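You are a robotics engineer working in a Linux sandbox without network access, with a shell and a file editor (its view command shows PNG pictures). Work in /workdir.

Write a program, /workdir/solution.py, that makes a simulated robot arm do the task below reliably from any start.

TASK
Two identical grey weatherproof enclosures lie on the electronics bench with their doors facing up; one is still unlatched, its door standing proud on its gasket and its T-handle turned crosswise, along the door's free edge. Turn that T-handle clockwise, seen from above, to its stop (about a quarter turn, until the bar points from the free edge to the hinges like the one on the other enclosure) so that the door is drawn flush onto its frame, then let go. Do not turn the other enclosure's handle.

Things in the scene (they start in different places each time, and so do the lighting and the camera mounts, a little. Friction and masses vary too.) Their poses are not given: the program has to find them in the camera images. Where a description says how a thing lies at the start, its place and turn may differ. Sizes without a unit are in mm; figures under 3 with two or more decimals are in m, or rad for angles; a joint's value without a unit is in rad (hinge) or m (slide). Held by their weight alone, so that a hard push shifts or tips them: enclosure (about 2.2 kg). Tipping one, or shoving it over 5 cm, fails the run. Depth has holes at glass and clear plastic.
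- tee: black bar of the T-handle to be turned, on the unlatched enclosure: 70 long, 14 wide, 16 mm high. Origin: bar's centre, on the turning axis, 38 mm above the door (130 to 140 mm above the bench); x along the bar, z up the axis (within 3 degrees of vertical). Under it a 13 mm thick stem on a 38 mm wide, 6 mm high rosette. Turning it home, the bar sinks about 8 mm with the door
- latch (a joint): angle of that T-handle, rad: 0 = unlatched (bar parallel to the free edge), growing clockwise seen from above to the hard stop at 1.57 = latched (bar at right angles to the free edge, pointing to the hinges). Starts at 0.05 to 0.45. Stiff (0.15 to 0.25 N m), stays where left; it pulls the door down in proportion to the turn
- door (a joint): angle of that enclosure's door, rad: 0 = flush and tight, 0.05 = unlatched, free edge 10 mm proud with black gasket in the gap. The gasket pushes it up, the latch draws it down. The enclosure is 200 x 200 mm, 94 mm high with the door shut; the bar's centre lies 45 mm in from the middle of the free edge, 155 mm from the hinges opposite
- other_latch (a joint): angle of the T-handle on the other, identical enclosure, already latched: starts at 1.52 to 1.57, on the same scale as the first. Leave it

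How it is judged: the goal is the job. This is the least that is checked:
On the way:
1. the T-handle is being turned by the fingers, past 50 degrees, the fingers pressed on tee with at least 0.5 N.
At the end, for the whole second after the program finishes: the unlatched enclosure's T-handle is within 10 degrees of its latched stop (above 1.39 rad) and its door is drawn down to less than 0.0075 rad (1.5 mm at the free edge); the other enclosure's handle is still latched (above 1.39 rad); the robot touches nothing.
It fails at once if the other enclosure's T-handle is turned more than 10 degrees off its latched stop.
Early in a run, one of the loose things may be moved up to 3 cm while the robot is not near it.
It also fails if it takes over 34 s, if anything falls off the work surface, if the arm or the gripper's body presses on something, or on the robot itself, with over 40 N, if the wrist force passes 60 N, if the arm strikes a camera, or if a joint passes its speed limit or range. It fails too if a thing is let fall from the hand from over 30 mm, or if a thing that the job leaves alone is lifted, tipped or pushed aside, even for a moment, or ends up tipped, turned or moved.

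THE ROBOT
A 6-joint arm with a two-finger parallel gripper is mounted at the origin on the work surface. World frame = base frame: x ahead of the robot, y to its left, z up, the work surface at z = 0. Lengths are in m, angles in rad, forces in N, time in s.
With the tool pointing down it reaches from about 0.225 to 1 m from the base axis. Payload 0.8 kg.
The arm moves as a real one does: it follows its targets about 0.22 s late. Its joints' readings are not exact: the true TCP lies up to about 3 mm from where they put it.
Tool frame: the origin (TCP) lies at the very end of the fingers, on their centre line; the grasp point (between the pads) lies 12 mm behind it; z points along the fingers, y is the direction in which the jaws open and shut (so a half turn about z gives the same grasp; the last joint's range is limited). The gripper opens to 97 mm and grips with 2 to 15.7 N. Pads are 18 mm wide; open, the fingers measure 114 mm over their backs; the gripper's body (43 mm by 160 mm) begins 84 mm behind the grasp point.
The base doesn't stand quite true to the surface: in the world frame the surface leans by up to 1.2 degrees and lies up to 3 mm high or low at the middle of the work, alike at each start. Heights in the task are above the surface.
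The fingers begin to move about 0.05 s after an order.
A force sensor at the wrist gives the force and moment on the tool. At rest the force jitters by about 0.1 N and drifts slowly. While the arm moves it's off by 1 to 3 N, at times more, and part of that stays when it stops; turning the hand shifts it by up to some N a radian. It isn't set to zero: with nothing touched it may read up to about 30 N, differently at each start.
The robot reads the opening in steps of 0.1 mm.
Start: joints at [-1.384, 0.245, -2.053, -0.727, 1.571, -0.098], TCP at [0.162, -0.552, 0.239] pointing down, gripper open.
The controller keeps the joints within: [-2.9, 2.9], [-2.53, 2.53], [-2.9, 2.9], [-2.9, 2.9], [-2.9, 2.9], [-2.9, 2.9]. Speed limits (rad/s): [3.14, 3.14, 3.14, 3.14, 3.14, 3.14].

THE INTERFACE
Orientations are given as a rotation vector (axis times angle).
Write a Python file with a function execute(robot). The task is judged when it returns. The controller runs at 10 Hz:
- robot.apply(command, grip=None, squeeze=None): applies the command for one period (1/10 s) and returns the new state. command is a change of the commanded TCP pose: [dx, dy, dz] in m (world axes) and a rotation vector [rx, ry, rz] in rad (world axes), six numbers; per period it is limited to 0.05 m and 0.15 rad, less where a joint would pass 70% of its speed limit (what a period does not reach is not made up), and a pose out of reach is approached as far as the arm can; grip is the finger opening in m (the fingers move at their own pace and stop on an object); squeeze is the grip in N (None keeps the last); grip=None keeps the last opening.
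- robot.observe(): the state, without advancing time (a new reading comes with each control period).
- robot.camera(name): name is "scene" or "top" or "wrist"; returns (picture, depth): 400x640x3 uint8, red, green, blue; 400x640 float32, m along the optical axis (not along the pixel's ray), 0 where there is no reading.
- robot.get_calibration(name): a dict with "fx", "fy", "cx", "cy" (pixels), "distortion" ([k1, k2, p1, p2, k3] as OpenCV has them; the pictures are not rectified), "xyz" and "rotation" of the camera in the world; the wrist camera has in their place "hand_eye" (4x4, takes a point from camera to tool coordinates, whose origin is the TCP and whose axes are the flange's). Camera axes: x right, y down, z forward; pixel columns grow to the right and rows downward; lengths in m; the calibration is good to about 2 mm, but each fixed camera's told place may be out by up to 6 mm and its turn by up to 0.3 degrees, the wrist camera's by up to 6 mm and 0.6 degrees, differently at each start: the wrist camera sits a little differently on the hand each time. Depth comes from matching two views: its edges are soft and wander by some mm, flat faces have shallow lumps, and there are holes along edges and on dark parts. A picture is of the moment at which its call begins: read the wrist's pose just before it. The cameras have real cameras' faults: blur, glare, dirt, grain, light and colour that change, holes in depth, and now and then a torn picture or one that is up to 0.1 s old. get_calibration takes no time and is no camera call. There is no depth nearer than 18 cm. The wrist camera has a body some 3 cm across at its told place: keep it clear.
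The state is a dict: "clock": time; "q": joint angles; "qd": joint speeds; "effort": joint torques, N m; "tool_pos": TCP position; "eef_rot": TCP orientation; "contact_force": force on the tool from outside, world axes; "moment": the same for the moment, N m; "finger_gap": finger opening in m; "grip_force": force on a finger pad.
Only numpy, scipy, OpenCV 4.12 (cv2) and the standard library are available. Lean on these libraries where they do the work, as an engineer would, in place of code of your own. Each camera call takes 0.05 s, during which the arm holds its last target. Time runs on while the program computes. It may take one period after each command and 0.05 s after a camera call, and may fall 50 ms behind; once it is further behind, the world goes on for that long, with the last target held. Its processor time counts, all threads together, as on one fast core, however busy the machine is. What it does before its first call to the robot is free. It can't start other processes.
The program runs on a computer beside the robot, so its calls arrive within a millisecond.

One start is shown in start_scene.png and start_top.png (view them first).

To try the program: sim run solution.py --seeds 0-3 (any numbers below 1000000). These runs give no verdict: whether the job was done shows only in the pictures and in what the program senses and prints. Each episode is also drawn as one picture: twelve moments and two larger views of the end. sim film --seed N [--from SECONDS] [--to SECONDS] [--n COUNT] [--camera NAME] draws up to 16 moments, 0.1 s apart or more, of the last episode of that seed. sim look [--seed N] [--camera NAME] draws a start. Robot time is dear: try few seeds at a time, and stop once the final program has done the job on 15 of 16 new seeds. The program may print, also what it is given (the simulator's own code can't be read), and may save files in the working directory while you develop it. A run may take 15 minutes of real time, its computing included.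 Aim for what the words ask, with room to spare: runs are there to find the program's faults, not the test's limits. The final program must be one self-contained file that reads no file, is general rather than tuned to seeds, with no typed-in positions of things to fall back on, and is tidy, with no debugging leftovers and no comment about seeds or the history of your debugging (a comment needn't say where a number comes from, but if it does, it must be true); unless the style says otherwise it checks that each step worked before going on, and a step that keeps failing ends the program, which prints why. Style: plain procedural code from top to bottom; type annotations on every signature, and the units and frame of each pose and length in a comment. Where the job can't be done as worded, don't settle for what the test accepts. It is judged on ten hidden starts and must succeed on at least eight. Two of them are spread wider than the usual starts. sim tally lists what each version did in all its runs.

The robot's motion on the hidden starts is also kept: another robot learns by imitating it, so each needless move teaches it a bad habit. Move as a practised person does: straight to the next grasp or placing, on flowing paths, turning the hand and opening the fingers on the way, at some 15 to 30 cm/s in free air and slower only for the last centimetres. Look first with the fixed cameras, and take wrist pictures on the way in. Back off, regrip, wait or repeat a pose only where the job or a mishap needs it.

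View /workdir/start_scene.png

View /workdir/start_top.png

```bash
cd /workdir; ls -la; sim --help; sim run --help; sim look --help; sim film --help; python3 -c "import sys,numpy,scipy,cv2;print(sys.version,numpy.__version__,scipy.__version__,cv2.__version__)"; nproc
```

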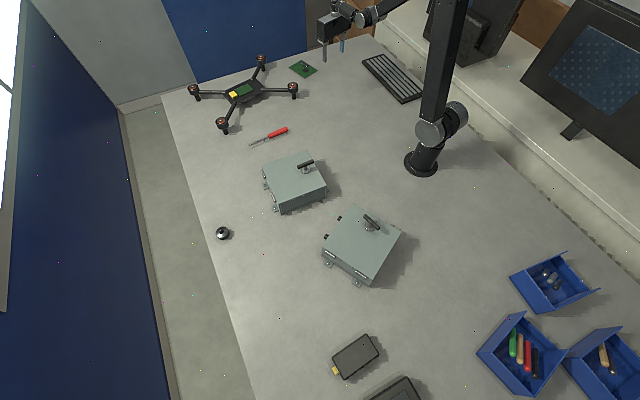

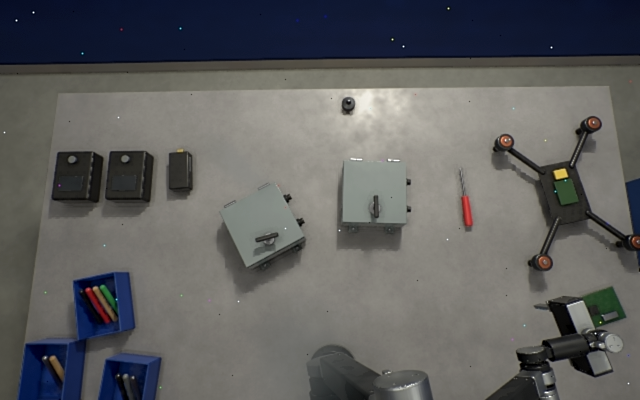

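```text
total 580
drwxr-xr-x  3 agent agent   4096 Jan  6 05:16 .
drwxr-xr-x 23 root  root    4096 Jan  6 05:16 ..
drwxr-xr-x  2 agent agent   4096 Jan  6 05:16 pics
-rw-r--r--  1 agent agent 313286 Jan  1  1970 start_scene.png
-rw-r--r--  1 agent agent 262899 Jan  1  1970 start_top.png
usage: sim [-h] {run,look,film,tally} ...

positional arguments:
  {run,look,film,tally}

options:
  -h, --help            show this help message and exit
usage: sim run [-h] [--seeds SEEDS] [--film] program

positional arguments:
  program

options:
  -h, --help     show this help message and exit
  --seeds SEEDS
  --film
usage: sim look [-h] [--seed SEED] [--camera CAMERA]

options:
  -h, --help       show this help message and exit
  --seed SEED
  --camera CAMERA
usage: sim film [-h] [--seed SEED] [--from START] [--to STOP] [--n N]
                [--camera CAMERA]

options:
  -h, --help       show this help message and exit
  --seed SEED
  --from START
  --to STOP
  --n N
  --camera CAMERA
3.13.15 (main, Aug  5 2026, 12:25:43) [GCC 15.3.0] 2.3.5 1.16.1 4.12.0
4
```

```bash
cd /workdir; mkdir -p data; cat > grab.py <<'E'
import pickle, time, numpy as np
def execute(robot):
    d={'state':robot.observe()}
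    for n in ('top','scene','wrist'):
        d[n]=(robot.camera(n),robot.get_calibration(n))
    d['top2']=(robot.camera('top'),robot.get_calibration('top'))
    print(d['state'])
    for n in ('top','scene','wrist'): print(n,d[n][1])
    pickle.dump(d,open('/workdir/data/g_%d.pkl'%time.time_ns(),'wb'))
E
time sim run grab.py --seeds 0-3; ls data pics
```

```text
seed 0: ran (1.5 s)
  peaks (forces smoothed over 0.04 s; joint_speed as a share of its limit): {'wrist_N': 0.01, 'joint_speed': 0.0}
  printed:
    {'clock': 0.0, 'q': array([-1.38441386,  0.24578556, -2.0532309 , -0.72615975,  1.57079205,
           -0.09841444]), 'qd': array([ 0.0009465 , -0.00037254, -0.0022947 , -0.00116994, -0.00107583,
           -0.00010478]), 'effort': array([ 1.31090723e-01, -1.81982720e+01,  8.06938139e+00, -1.49989671e+00,
            4.45190971e-03,  2.70991067e-03]), 'tool_pos': array([ 0.1614369 , -0.55131674,  0.23773349]), 'eef_rot': array([-2.51310715e+00,  1.88286223e+00,  2.39040273e-03]), 'contact_force': array([  4.90748133,   9.56857248, -16.036059  ]), 'moment': array([ 0.321788  , -0.01608529,  0.08967132]), 'grip_force': 0.0, 'finger_gap': 0.096516}
    top {'fx': 391.81, 'fy': 391.29, 'cx': 319.48, 'cy': 198.18, 'distortion': array([-0.05131,  0.06301, -0.00028,  0.00131, -0.0217 ]), 'xyz': array([ 0.31754033, -0.00515255,  1.26687573]), 'rotation': array([-2.11616821,  2.13374793, -0.1770857 ])}
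    scene {'fx': 276.77777777777777, 'fy': 276.77777777777777, 'cx': 319.5, 'cy': 199.5, 'distortion': array([0.0016, 0.    , 0.    , 0.    , 0.    ]), 'xyz': array([0.75794656, 0.45871548, 0.99313766]), 'rotation': array([-0.6842569 , -2.8107149 ,  0.75725434])}
    wrist {'fx': 360.3333333333333, 'fy': 360.1666666666667, 'cx': 320.3333333333333, 'cy': 199.83333333333334, 'distortion': array([-0.028 ,  0.0185,  0.    ,  0.    ,  0.    ]), 'hand_eye': array([[-4.12092295e-04, -9.51382487e-01, -3.08011678e-01,
             8.48477459e-02],
           [ 9.99999159e-01, -7.70893844e-04,  1.04321679e-03,
             5.89330603e-03],
           [-1.22994249e-03, -3.08010989e-01,  9.51382004e-01,
            -1.52310009e-01],
           [ 0.00000000e+00,  0.00000000e+00,  0.00000000e+00,
             1.00000000e+00]])}
seed 1: ran (1.5 s)
  peaks (forces smoothed over 0.04 s; joint_speed as a share of its limit): {'wrist_N': 0.01, 'joint_speed': 0.0}
  printed:
    {'clock': 0.0, 'q': array([-1.38440706,  0.24579179, -2.05324037, -0.72616651,  1.57079397,
           -0.09839647]), 'qd': array([-0.00025841,  0.00047683, -0.00203771, -0.00051728,  0.00227707,
            0.00141554]), 'effort': array([ 1.32579520e-01, -1.82072748e+01,  8.07277935e+00, -1.49887714e+00,
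            1.20384923e-02,  6.35705825e-03]), 'tool_pos': array([ 0.16144045, -0.55131243,  0.23772664]), 'eef_rot': array([-2.51309067e+00,  1.88287182e+00,  2.39873927e-03]), 'contact_force': array([ 1.46260095, -9.02475276, -4.13249087]), 'moment': array([ 0.02880683, -0.00330159,  0.02851776]), 'grip_force': 0.0, 'finger_gap': 0.096516}
    top {'fx': 391.81, 'fy': 391.29, 'cx': 319.48, 'cy': 198.18, 'distortion': array([-0.05131,  0.06301, -0.00028,  0.00131, -0.0217 ]), 'xyz': array([0.3003586 , 0.00516074, 1.28832712]), 'rotation': array([-2.07018586,  2.16361472, -0.17737465])}
    scene {'fx': 276.77777777777777, 'fy': 276.77777777777777, 'cx': 319.5, 'cy': 199.5, 'distortion': array([0.0016, 0.    , 0.    , 0.    , 0.    ]), 'xyz': array([0.76015223, 0.43777158, 0.95446663]), 'rotation': array([-0.7353593 , -2.79660242,  0.74448796])}
    wrist {'fx': 360.3333333333333, 'fy': 360.1666666666667, 'cx': 320.3333333333333, 'cy': 199.83333333333334, 'distortion': array([-0.028 ,  0.0185,  0.    ,  0.    ,  0.    ]), 'hand_eye': array([[-4.12092295e-04, -9.51382487e-01, -3.08011678e-01,
             8.48482771e-02],
           [ 9.99999159e-01, -7.70893844e-04,  1.04321679e-03,
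             5.89084413e-03],
           [-1.22994249e-03, -3.08010989e-01,  9.51382004e-01,
            -1.52314392e-01],
           [ 0.00000000e+00,  0.00000000e+00,  0.00000000e+00,
             1.00000000e+00]])}
seed 2: ran (1.5 s)
  peaks (forces smoothed over 0.04 s; joint_speed as a share of its limit): {'wrist_N': 0.01, 'joint_speed': 0.0}
  printed:
    {'clock': 0.0, 'q': array([-1.38439792,  0.24579202, -2.053236  , -0.72616038,  1.57078658,
           -0.09839102]), 'qd': array([-0.0004757 , -0.00061103,  0.0005582 ,  0.0001839 ,  0.00143279,
           -0.00138598]), 'effort': array([ 1.31115386e-01, -1.82133265e+01,  8.06911310e+00, -1.50003357e+00,
            5.07486992e-03, -4.98169162e-03]), 'tool_pos': array([ 0.16144411, -0.55131204,  0.23772758]), 'eef_rot': array([-2.51309744e+00,  1.88286963e+00,  2.40890216e-03]), 'contact_force': array([ -0.36570029,  -3.5189465 , -13.73583248]), 'moment': array([ 0.06787118, -0.20825409,  0.05264495]), 'grip_force': 0.0, 'finger_gap': 0.096516}
    top {'fx': 391.81, 'fy': 391.29, 'cx': 319.48, 'cy': 198.18, 'distortion': array([-0.05131,  0.06301, -0.00028,  0.00131, -0.0217 ]), 'xyz': array([0.31186924, 0.0220511 , 1.29366793]), 'rotation': array([-2.1508638 ,  2.11656085, -0.2071696 ])}
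    scene {'fx': 276.77777777777777, 'fy': 276.77777777777777, 'cx': 319.5, 'cy': 199.5, 'distortion': array([0.0016, 0.    , 0.    , 0.    , 0.    ]), 'xyz': array([0.7770361 , 0.4650473 , 0.97869016]), 'rotation': array([-0.72162015, -2.80120152,  0.79311472])}
    wrist {'fx': 360.3333333333333, 'fy': 360.1666666666667, 'cx': 320.3333333333333, 'cy': 199.83333333333334, 'distortion': array([-0.028 ,  0.0185,  0.    ,  0.    ,  0.    ]), 'hand_eye': array([[-4.12092295e-04, -9.51382487e-01, -3.08011678e-01,
             8.48420972e-02],
           [ 9.99999159e-01, -7.70893844e-04,  1.04321679e-03,
             5.88810893e-03],
           [-1.22994249e-03, -3.08010989e-01,  9.51382004e-01,
            -1.52319904e-01],
           [ 0.00000000e+00,  0.00000000e+00,  0.00000000e+00,
             1.00000000e+00]])}
seed 3: ran (1.5 s)
  peaks (forces smoothed over 0.04 s; joint_speed as a share of its limit): {'wrist_N': 0.01, 'joint_speed': 0.0}
  printed:
    {'clock': 0.0, 'q': array([-1.38440451,  0.2457908 , -2.05324279, -0.72616115,  1.57080311,
           -0.09840005]), 'qd': array([-7.62643496e-04,  1.04025885e-03, -3.59131518e-04,  5.30738062e-04,
            3.28064543e-05, -9.76798312e-04]), 'effort': array([ 1.25369232e-01, -1.82234941e+01,  8.06756640e+00, -1.49233121e+00,
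            8.31460262e-03, -1.02081963e-03]), 'tool_pos': array([ 0.16144333, -0.5513094 ,  0.23772532]), 'eef_rot': array([-2.51308737e+00,  1.88285733e+00,  2.39688897e-03]), 'contact_force': array([ 4.48685354, -0.07342324,  0.31084201]), 'moment': array([-0.00938757, -0.05690385,  0.04096115]), 'grip_force': 0.0, 'finger_gap': 0.096516}
    top {'fx': 391.81, 'fy': 391.29, 'cx': 319.48, 'cy': 198.18, 'distortion': array([-0.05131,  0.06301, -0.00028,  0.00131, -0.0217 ]), 'xyz': array([0.32490977, 0.00524421, 1.29417444]), 'rotation': array([-2.15700036,  2.11109978, -0.13769332])}
    scene {'fx': 276.77777777777777, 'fy': 276.77777777777777, 'cx': 319.5, 'cy': 199.5, 'distortion': array([0.0016, 0.    , 0.    , 0.    , 0.    ]), 'xyz': array([0.77627804, 0.44959209, 0.97978833]), 'rotation': array([-0.71930734, -2.80247803,  0.77163541])}
    wrist {'fx': 360.3333333333333, 'fy': 360.1666666666667, 'cx': 320.3333333333333, 'cy': 199.83333333333334, 'distortion': array([-0.028 ,  0.0185,  0.    ,  0.    ,  0.    ]), 'hand_eye': array([[-4.12092295e-04, -9.51382487e-01, -3.08011678e-01,
             8.48463677e-02],
           [ 9.99999159e-01, -7.70893844e-04,  1.04321679e-03,
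             5.89180818e-03],
           [-1.22994249e-03, -3.08010989e-01,  9.51382004e-01,
            -1.52312801e-01],
           [ 0.00000000e+00,  0.00000000e+00,  0.00000000e+00,
             1.00000000e+00]])}
4 run
data:
g_1799212638020715034.pkl
g_1799212638035796625.pkl
g_1799212638294392270.pkl
g_1799212638340362593.pkl

pics:

real	0m3.843s
user	0m0.018s
sys	0m0.007s
```

```bash
cd /workdir; cat > viz.py <<'E'
import pickle,glob,numpy as np,cv2
from scipy.spatial.transform import Rotation as R
def cloud(depth,c):
    K=np.array([[c['fx'],0,c['cx']],[0,c['fy'],c['cy']],[0,0,1]])
    u,v=np.meshgrid(np.arange(640),np.arange(400))
    n=cv2.undistortPoints(np.stack([u,v],-1).reshape(-1,1,2).astype(float),K,c['distortion']).reshape(400,640,2)
    p=np.dstack([n,np.ones((400,640))])*depth[...,None]
    return p@R.from_rotvec(c['rotation']).as_matrix().T+c['xyz']
rows=[]
for f in sorted(glob.glob('data/g_*.pkl')):
    d=pickle.load(open(f,'rb'))
    row=[]
    for n,sl in (('top',np.s_[110:310,180:480]),('scene',np.s_[110:310,190:490])):
        (im,dp),c=d[n]
        P=cloud(dp,c)
        h=cv2.applyColorMap(np.clip((P[...,2]+.01)/.16*255,0,255).astype(np.uint8),cv2.COLORMAP_TURBO);h[dp==0]=0
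        row+= [im[...,::-1][sl],h[sl]]
    rows.append(np.hstack(row))
cv2.imwrite('pics/v.png',cv2.resize(np.vstack(rows),None,fx=1.6,fy=1.6,interpolation=cv2.INTER_NEAREST))
E
python3 viz.py
```

View /workdir/pics/v.png

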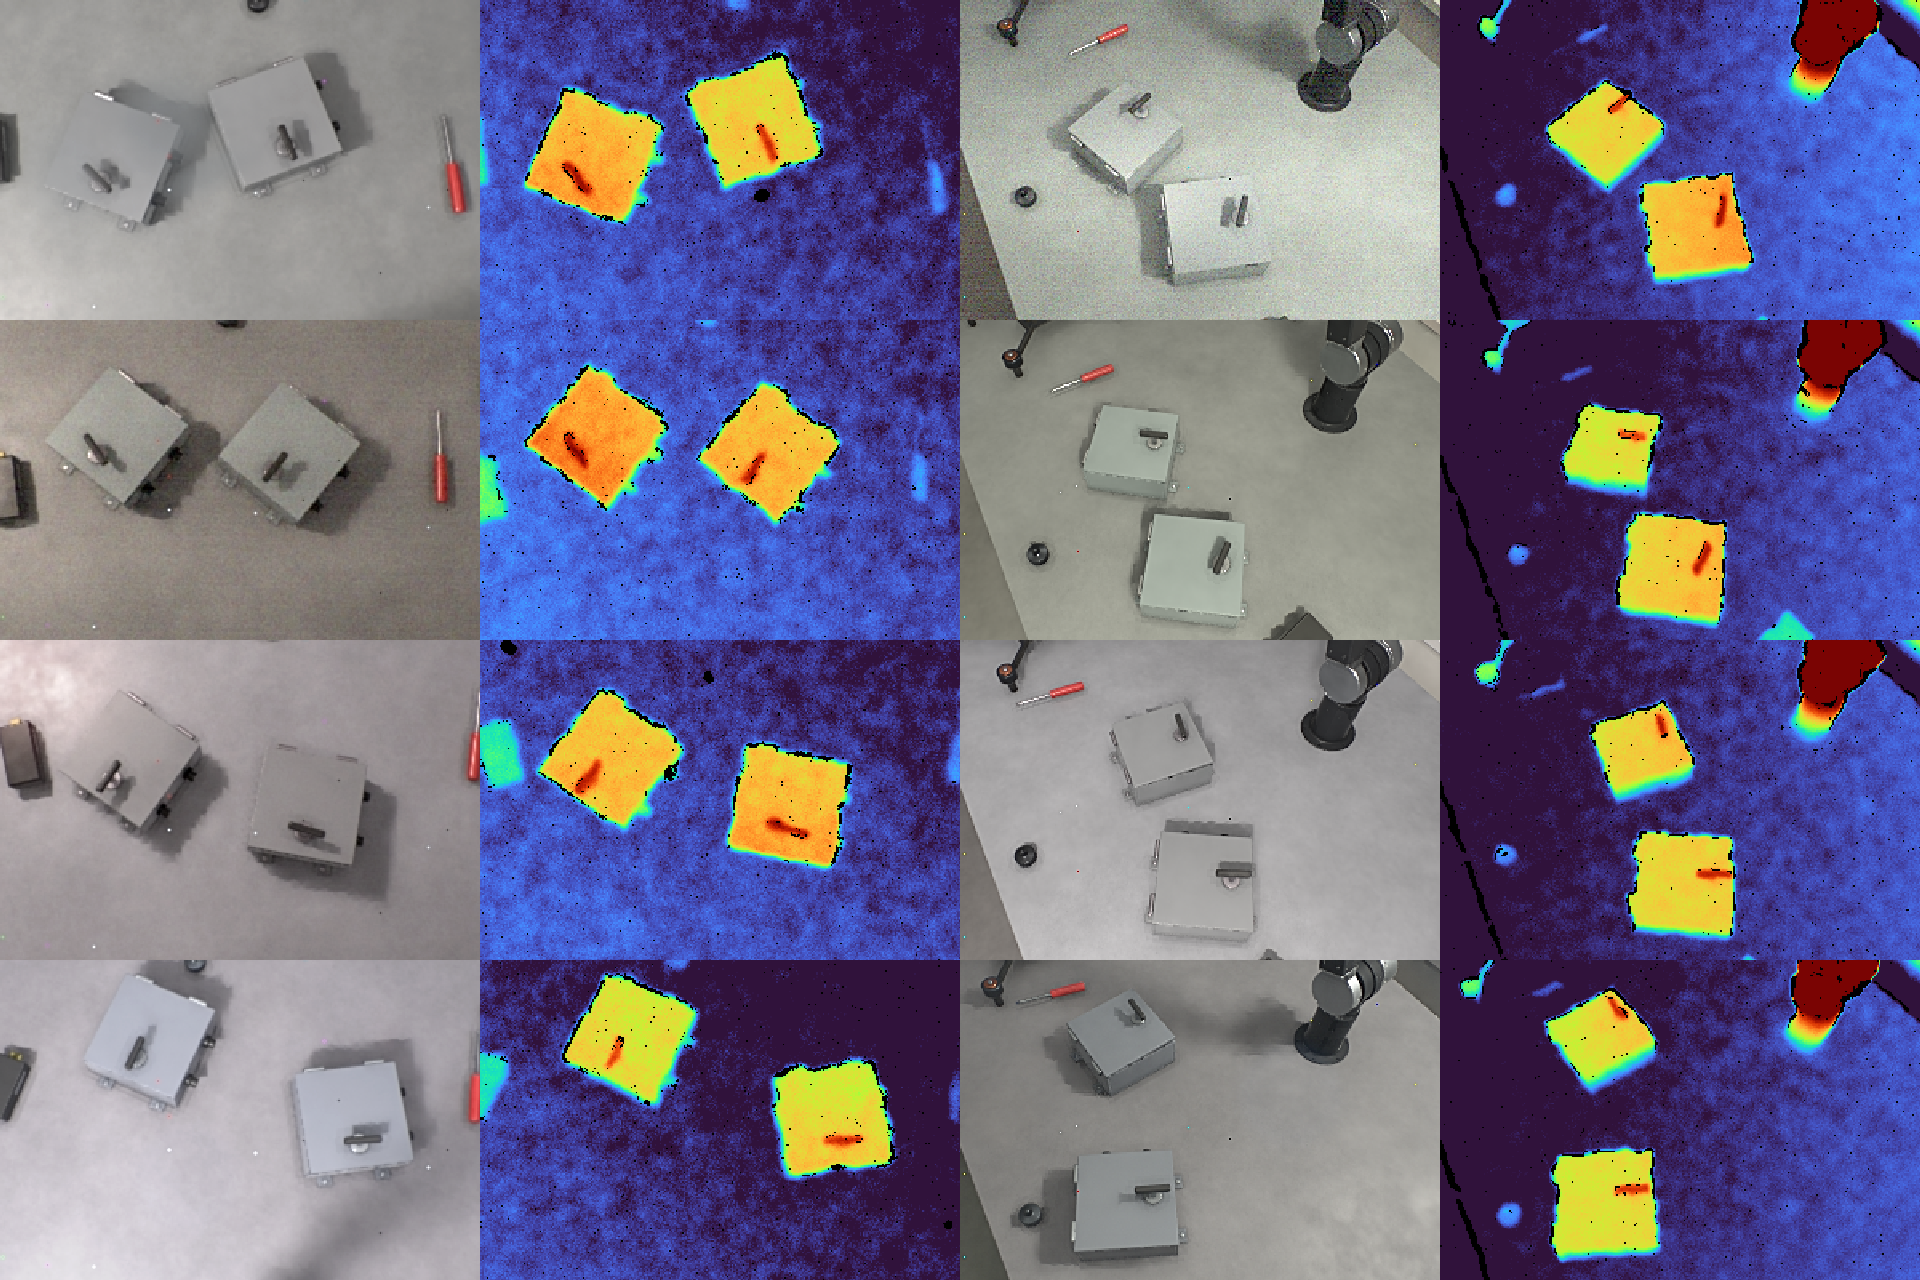

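```bash
cd /workdir; cat > viz2.py <<'E'
import pickle,glob,numpy as np,cv2
rows=[]
for f in sorted(glob.glob('data/g_*.pkl')):
    d=pickle.load(open(f,'rb'))
    (im,dp),c=d['wrist']
    h=cv2.applyColorMap(np.clip((dp-.15)/.35*255,0,255).astype(np.uint8),cv2.COLORMAP_TURBO);h[dp==0]=0
    rows.append(np.hstack([im[...,::-1],h]))
cv2.imwrite('pics/v.png',np.vstack(rows))
E
python3 viz2.py
```

View /workdir/pics/v.png

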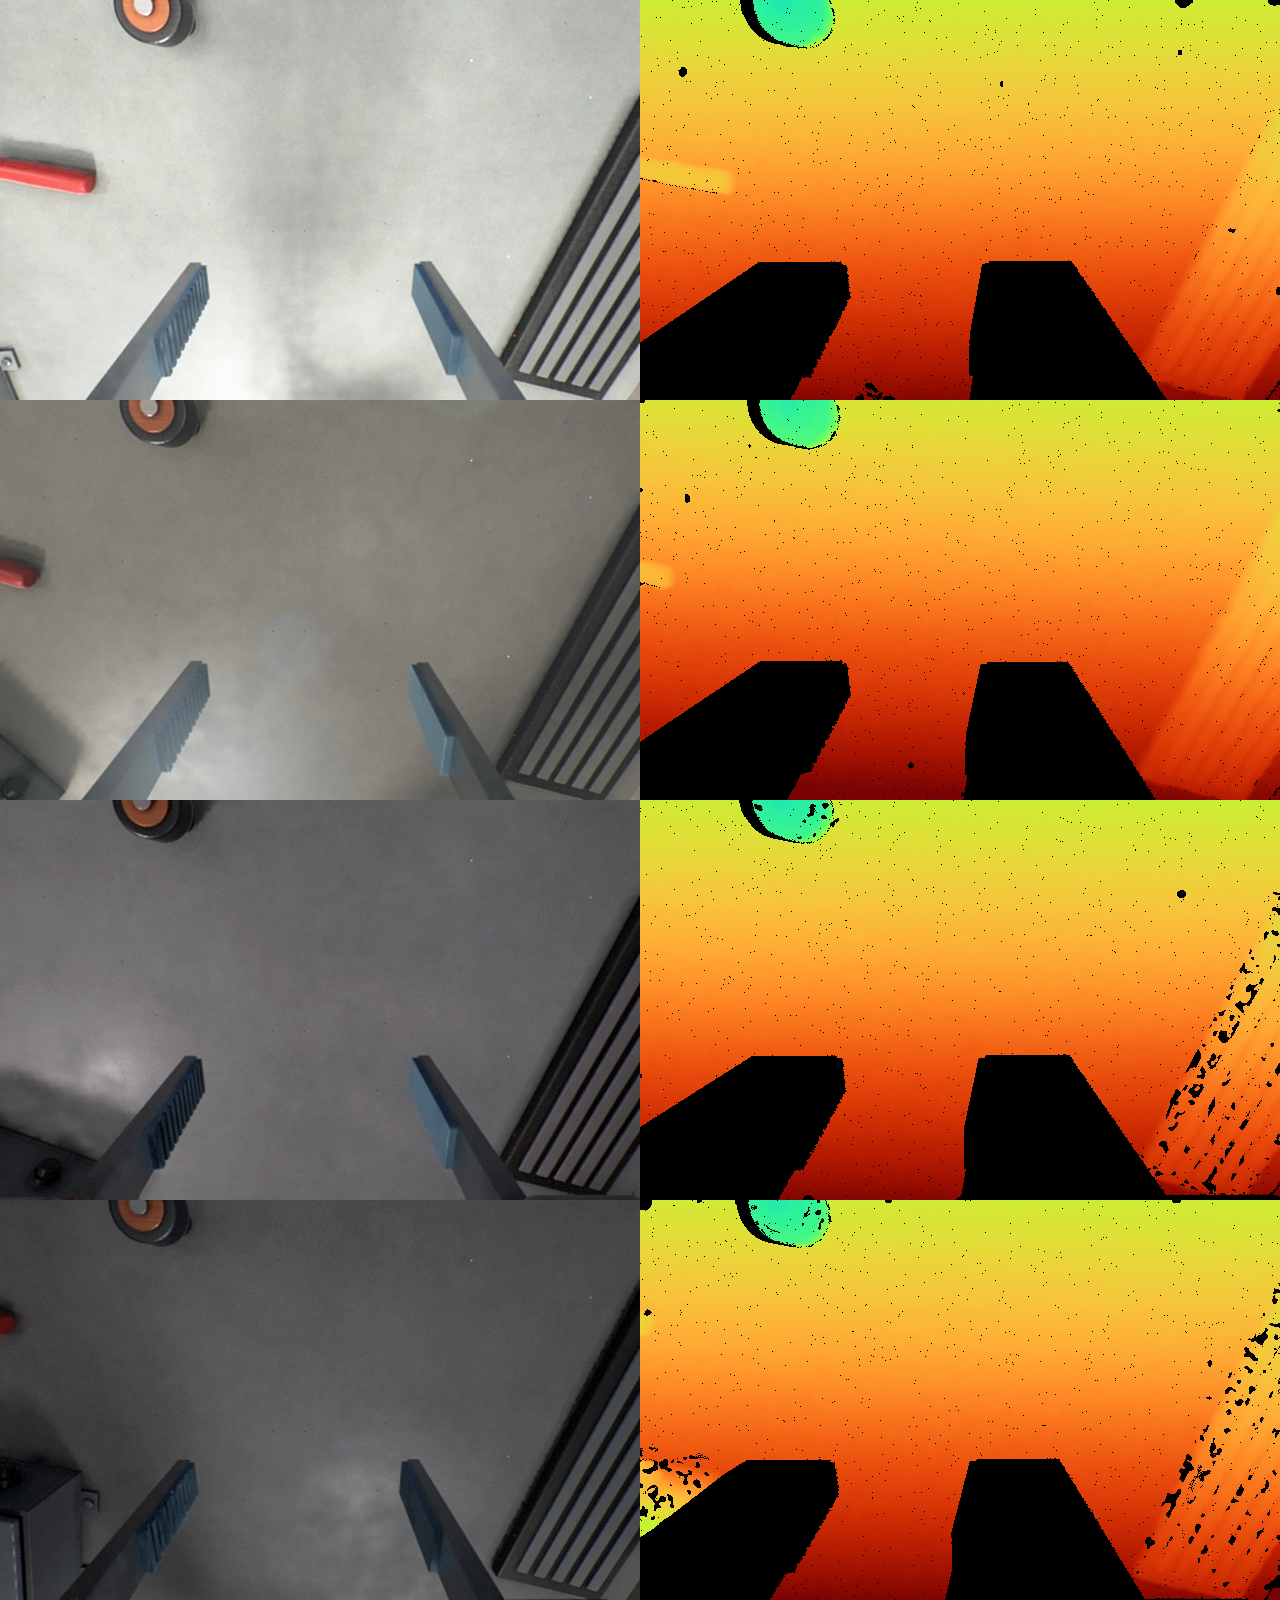

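```bash
cd /workdir; cat > per.py <<'E'
import numpy as np, cv2
from scipy.spatial.transform import Rotation
def wrap(a,period=2*np.pi): return (a+period/2)%period-period/2
def pixel_rays(cal):
    K=np.array([[cal['fx'],0,cal['cx']],[0,cal['fy'],cal['cy']],[0,0,1]])
    u,v=np.meshgrid(np.arange(640.),np.arange(400.))
    n=cv2.undistortPoints(np.dstack([u,v]).reshape(-1,1,2),K,np.asarray(cal['distortion'])).reshape(400,640,2)
    return np.dstack([n,np.ones((400,640))]).astype(np.float32)
def fit_plane(p,tols):
    A=np.c_[p[:,:2],np.ones(len(p))]
    c=np.array([0,0,np.median(p[:,2])])
    for t in tols:
        k=np.abs(A@c-p[:,2])<t
        c=np.linalg.lstsq(A[k],p[k,2],rcond=None)[0]
    return c
def survey(depth,cal):
    P=(pixel_rays(cal)*depth[...,None])@Rotation.from_rotvec(cal['rotation']).as_matrix().T+cal['xyz']
    r=np.hypot(P[...,0],P[...,1])
    ok=(depth>0)&(r>0.2)&(r<1.0)
    bench=fit_plane(P[ok&(np.abs(P[...,2])<0.04)][::7],(0.025,0.012,0.006,0.006))
    h=P[...,2]-P[...,:2]@bench[:2]-bench[2]
    mask=(ok&(h>0.116)&(h<0.16)).astype(np.uint8)
    n,lab,st,_=cv2.connectedComponentsWithStats(cv2.morphologyEx(mask,cv2.MORPH_CLOSE,np.ones((3,3))))
    out=[]
    pts=P[ok];hh=h[ok]
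    for i in range(1,n):
        if st[i,4]<20: continue
        b=P[(lab==i)&(mask>0)]
        c=b[:,:2].mean(0); w,v=np.linalg.eigh(np.cov(b[:,:2].T))
        L,W=np.sqrt(12*w[::-1])
        if not(0.045<L<0.095 and W<0.035): continue
        d=pts[:,:2]-c; near=np.hypot(*d.T)<0.21
        d=d[near];z=hh[near]
        door=(z>0.08)&(z<0.116)
        wt=np.where(door,1.,np.where(z<0.08,-1.,0))
        ang=np.radians(np.arange(0,360,4))
        def inside(a,m):
            s=d@[np.cos(a),np.sin(a)]+0.055;t=d@[-np.sin(a),np.cos(a)]
            return (np.abs(s)<0.1+m)&(np.abs(t)<0.1+m)
        sc=[wt[inside(a,0)].sum() for a in ang]
        a=ang[np.argmax(sc)]
        fill=door[inside(a,0)].mean()
        (cx,cy),(sw,sh),ra=cv2.minAreaRect(d[door&inside(a,0.015)].astype(np.float32))
        a2=a+wrap(np.radians(ra)-a,np.pi/2)
        yaw=np.arctan2(v[1,1],v[0,1])
        latch=wrap(a2+np.pi/2-yaw-np.pi/4,np.pi)+np.pi/4
        print('  c',c.round(4),'top',np.percentile(h[(lab==i)&(mask>0)],75).round(4),'LW',L.round(3),W.round(3),'n',len(b),'a %.3f a2 %.3f fill %.2f rect %.3f %.3f off %.3f latch %.3f'%(a,a2,fill,sw,sh,np.hypot(cx,cy),latch),bench.round(4))
        out.append(dict(pos=np.r_[c,np.percentile(b[:,2],75)-0.008],yaw=yaw,free=a2,latch=latch))
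    return out
if __name__=='__main__':
    import pickle,glob,time
    for f in sorted(glob.glob('data/g_*.pkl')):
        d=pickle.load(open(f,'rb'))
        for n in ('top','top2','scene'):
            print(n);t=time.time();survey(d[n][0][1],d[n][1]);print('   t',time.time()-t)
E
python3 per.py
```

```text
top
  c [ 0.5171 -0.1122] top 0.1326 LW 0.067 0.016 n 122 a 3.491 a2 3.496 fill 0.92 rect 0.210 0.201 off 0.057 latch 1.560 [-0.0156  0.0141  0.0068]
  c [0.4533 0.2355] top 0.1384 LW 0.073 0.018 n 139 a 2.793 a2 2.774 fill 0.92 rect 0.205 0.206 off 0.055 latch 0.532 [-0.0156  0.0141  0.0068]
   t 0.07115435600280762
top2
  c [ 0.5154 -0.1135] top 0.1321 LW 0.061 0.014 n 96 a 3.491 a2 3.489 fill 0.92 rect 0.209 0.204 off 0.060 latch 1.546 [-0.0154  0.0141  0.0068]
  c [0.4557 0.2347] top 0.1394 LW 0.069 0.018 n 120 a 2.793 a2 2.783 fill 0.93 rect 0.206 0.207 off 0.053 latch 0.486 [-0.0154  0.0141  0.0068]
   t 0.05390477180480957
scene
  c [-0.5373 -0.6838] top 0.1493 LW 0.08 0.017 n 46 a 0.000 a2 -0.521 fill 0.11 rect 0.212 0.022 off 0.012 latch -0.041 [-0.0203  0.0161  0.007 ]
  c [ 0.5109 -0.1135] top 0.1349 LW 0.06 0.015 n 50 a 3.491 a2 3.499 fill 0.88 rect 0.212 0.214 off 0.052 latch 1.475 [-0.0203  0.0161  0.007 ]
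  c [0.4419 0.234 ] top 0.1395 LW 0.073 0.016 n 93 a 2.793 a2 2.782 fill 0.92 rect 0.209 0.206 off 0.052 latch 0.412 [-0.0203  0.0161  0.007 ]
   t 0.05602407455444336
top
  c [0.5386 0.2475] top 0.1371 LW 0.066 0.019 n 125 a 2.583 a2 2.518 fill 0.92 rect 0.201 0.204 off 0.056 latch 0.317 [-0.0121  0.0126  0.0117]
  c [ 0.511  -0.0852] top 0.1332 LW 0.064 0.015 n 95 a 2.443 a2 2.459 fill 0.87 rect 0.198 0.208 off 0.060 latch 1.440 [-0.0121  0.0126  0.0117]
   t 0.057456254959106445
top2
  c [0.5402 0.2481] top 0.1374 LW 0.072 0.018 n 128 a 2.513 a2 2.492 fill 0.90 rect 0.202 0.205 off 0.055 latch 0.285 [-0.0122  0.0126  0.0119]
  c [ 0.5097 -0.0852] top 0.1341 LW 0.058 0.015 n 91 a 2.443 a2 2.453 fill 0.87 rect 0.199 0.211 off 0.062 latch 1.529 [-0.0122  0.0126  0.0119]
   t 0.05048799514770508
scene
  c [ 0.5085 -0.0853] top 0.1319 LW 0.064 0.027 n 70 a 2.443 a2 2.445 fill 0.87 rect 0.213 0.204 off 0.054 latch 1.657 [-0.015   0.0176  0.0003]
  c [0.5318 0.2549] top 0.1404 LW 0.07 0.019 n 119 a 2.443 a2 2.493 fill 0.94 rect 0.209 0.208 off 0.056 latch 0.375 [-0.015   0.0176  0.0003]
   t 0.05006694793701172
top
  c [0.5032 0.2506] top 0.1335 LW 0.066 0.02 n 142 a 2.583 a2 2.541 fill 0.91 rect 0.205 0.206 off 0.061 latch 1.554 [-0.016   0.009   0.0084]
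  c [ 0.4173 -0.1206] top 0.1377 LW 0.079 0.019 n 149 a 2.932 a2 2.944 fill 0.94 rect 0.208 0.208 off 0.052 latch 0.085 [-0.016   0.009   0.0084]
   t 0.054035186767578125
top2
  c [0.5037 0.2499] top 0.132 LW 0.066 0.019 n 119 a 2.583 a2 2.561 fill 0.92 rect 0.204 0.206 off 0.061 latch 1.518 [-0.0161  0.009   0.0085]
  c [ 0.4157 -0.1189] top 0.1389 LW 0.066 0.021 n 150 a 2.932 a2 2.974 fill 0.95 rect 0.204 0.204 off 0.052 latch 0.172 [-0.0161  0.009   0.0085]
   t 0.053844451904296875
scene
  c [ 0.4067 -0.1257] top 0.1425 LW 0.068 0.023 n 65 a 3.002 a2 2.971 fill 0.96 rect 0.216 0.211 off 0.054 latch 0.237 [-0.0142  0.0105  0.0012]
  c [0.5057 0.2534] top 0.1368 LW 0.064 0.019 n 102 a 2.513 a2 2.542 fill 0.93 rect 0.205 0.211 off 0.058 latch 1.503 [-0.0142  0.0105  0.0012]
   t 0.05075526237487793
top
  c [0.621  0.1892] top 0.1291 LW 0.054 0.017 n 75 a 2.723 a2 2.687 fill 0.92 rect 0.203 0.210 off 0.055 latch 1.476 [-0.0164  0.0174  0.0002]
  c [ 0.4326 -0.2344] top 0.1406 LW 0.064 0.021 n 147 a 3.211 a2 3.219 fill 0.95 rect 0.207 0.212 off 0.056 latch 0.068 [-0.0164  0.0174  0.0002]
   t 0.05238986015319824
top2
  c [0.6245 0.187 ] top 0.1305 LW 0.055 0.018 n 78 a 2.723 a2 2.701 fill 0.96 rect 0.203 0.212 off 0.050 latch 1.490 [-0.0162  0.0174  0.0002]
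  c [ 0.4344 -0.2312] top 0.1408 LW 0.064 0.019 n 129 a 3.211 a2 3.226 fill 0.94 rect 0.209 0.208 off 0.055 latch 0.048 [-0.0162  0.0174  0.0002]
   t 0.05405735969543457
scene
  c [ 0.4348 -0.2443] top 0.1421 LW 0.079 0.03 n 82 a 3.211 a2 3.241 fill 0.92 rect 0.219 0.212 off 0.054 latch 0.137 [-0.0143  0.0155 -0.0011]
  c [0.6258 0.1798] top 0.1362 LW 0.064 0.017 n 102 a 2.653 a2 2.676 fill 0.95 rect 0.207 0.205 off 0.060 latch 1.550 [-0.0143  0.0155 -0.0011]
   t 0.049974918365478516
```

```bash
cd /workdir; (sed '/^if __name__/,$d' per.py; cat <<'E'
import pickle,time
def down(y): return Rotation.from_euler('z',y)*Rotation.from_rotvec([np.pi,0,0])
def execute(robot):
    s=robot.observe(); cmd=[np.array(s['tool_pos']),Rotation.from_rotvec(s['eef_rot'])]
    X=cmd[1].apply([1,0,0]); st={'yaw':np.arctan2(X[1],X[0])}
    log=[]
    def move(p,y,n,grip=None):
        p0=cmd[0].copy();y0=st['yaw']
        for k in range(1,n+1):
            t=k/n;t=t*t*(3-2*t)
            pp=p0+(p-p0)*t;RR=down(y0+(y-y0)*t)
            s=robot.apply(np.r_[pp-cmd[0],(RR*cmd[1].inv()).as_rotvec()],grip)
            cmd[0]=pp;cmd[1]=RR;log.append((s,pp,y0+(y-y0)*t))
        st['yaw']=y
    top=robot.camera('top');cal=robot.get_calibration('top')
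    e=min(survey(top[1],cal),key=lambda e:e['latch'])
    shots=[]
    def shot(tag):
        s=robot.observe();shots.append((tag,s,robot.camera('wrist')))
    shot('start')
    az=np.arctan2(e['pos'][1],e['pos'][0])
    y=az-np.pi/2+wrap(e['yaw']-az+np.pi/2,np.pi)
    for yy,n in ((y,35),(y+np.pi,36)):
        move(e['pos']+[0,0,.09],yy,n);move(e['pos']+[0,0,.09],yy,6);shot('h9')
        move(e['pos']+[0,0,.045],yy,7);move(e['pos']+[0,0,.045],yy,6);shot('h45');shot('h45')
    move(e['pos']+[0,0,.045],yy,10,0.05);shot('narrow')
    pickle.dump(dict(e=e,top=(top,cal),shots=shots,log=log,cal=robot.get_calibration('wrist')),open('/workdir/data/c_%d.pkl'%time.time_ns(),'wb'))
E
) > cal.py; sim run cal.py --seeds 4-8
cat > viz3.py <<'E'
import pickle,glob,numpy as np,cv2
rows=[]
for f in sorted(glob.glob('data/c_*.pkl')):
    d=pickle.load(open(f,'rb'));row=[]
    for i in (1,5,7):
        im,dp=d['shots'][i][2]
        h=cv2.applyColorMap(np.clip((dp-.18)/.15*255,0,255).astype(np.uint8),cv2.COLORMAP_TURBO);h[dp==0]=0
        row+=[im[80:,160:480,::-1],h[80:,160:480]]
    rows.append(np.hstack(row))
cv2.imwrite('pics/v.png',np.vstack(rows))
E
python3 viz3.py
```

View /workdir/pics/v.png

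```text
seed 4: ran (13.72 s, 0.07 s of it while the program computed)
  peaks (forces smoothed over 0.04 s; joint_speed as a share of its limit): {'wrist_N': 0.63, 'joint_speed': 0.44}
  printed:
      c [0.5101 0.2141] top 0.1386 LW 0.065 0.021 n 134 a 2.862 a2 2.876 fill 0.95 rect 0.208 0.207 off 0.053 latch 0.450 [-0.0174  0.0122  0.0044]
      c [ 0.5009 -0.1898] top 0.133 LW 0.066 0.016 n 116 a 2.932 a2 2.962 fill 0.93 rect 0.197 0.210 off 0.054 latch 1.572 [-0.0174  0.0122  0.0044]
seed 5: ran (13.72 s, 0.07 s of it while the program computed)
  peaks (forces smoothed over 0.04 s; joint_speed as a share of its limit): {'wrist_N': 0.61, 'joint_speed': 0.41}
  printed:
      c [ 0.5031 -0.1295] top 0.1371 LW 0.067 0.02 n 139 a 3.421 a2 3.415 fill 0.95 rect 0.209 0.204 off 0.057 latch 0.512 [-0.0155  0.0127  0.0028]
      c [0.407  0.3134] top 0.1317 LW 0.06 0.015 n 88 a 3.211 a2 3.163 fill 0.92 rect 0.204 0.203 off 0.061 latch 1.503 [-0.0155  0.0127  0.0028]
seed 6: ran (13.72 s, 0.07 s of it while the program computed)
  peaks (forces smoothed over 0.04 s; joint_speed as a share of its limit): {'wrist_N': 0.64, 'joint_speed': 0.45}
  printed:
      c [ 0.487  -0.0775] top 0.1343 LW 0.069 0.016 n 110 a 2.862 a2 2.861 fill 0.91 rect 0.199 0.210 off 0.060 latch 1.607 [-0.0151  0.0079  0.0138]
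      c [0.4633 0.2764] top 0.1391 LW 0.07 0.02 n 144 a 2.862 a2 2.869 fill 0.93 rect 0.205 0.207 off 0.056 latch 0.214 [-0.0151  0.0079  0.0138]
seed 7: ran (13.72 s, 0.07 s of it while the program computed)
  peaks (forces smoothed over 0.04 s; joint_speed as a share of its limit): {'wrist_N': 0.64, 'joint_speed': 0.41}
  printed:
      c [0.4918 0.2953] top 0.1304 LW 0.056 0.017 n 93 a 3.770 a2 3.786 fill 0.87 rect 0.210 0.199 off 0.057 latch 1.568 [-0.0124  0.0114  0.0054]
      c [ 0.5404 -0.059 ] top 0.139 LW 0.064 0.02 n 142 a 3.142 a2 3.145 fill 0.93 rect 0.211 0.201 off 0.054 latch 0.163 [-0.0124  0.0114  0.0054]
seed 8: ran (13.71 s, 0.06 s of it while the program computed)
  peaks (forces smoothed over 0.04 s; joint_speed as a share of its limit): {'wrist_N': 0.63, 'joint_speed': 0.41}
  printed:
      c [ 0.5729 -0.2223] top 0.1339 LW 0.061 0.018 n 106 a 3.002 a2 3.041 fill 0.93 rect 0.203 0.213 off 0.053 latch 1.478 [-0.0157  0.0127  0.01  ]
      c [0.47   0.1893] top 0.1393 LW 0.068 0.018 n 135 a 3.491 a2 3.457 fill 0.95 rect 0.208 0.204 off 0.055 latch 0.258 [-0.0157  0.0127  0.01  ]
seed 4 drawn, picture: /workdir/pics/film_9_4.png
seed 5 drawn, picture: /workdir/pics/film_9_5.png
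seed 6 drawn, picture: /workdir/pics/film_9_6.png
seed 7 drawn, picture: /workdir/pics/film_9_7.png
seed 8 drawn, picture: /workdir/pics/film_9_8.png
5 run
```

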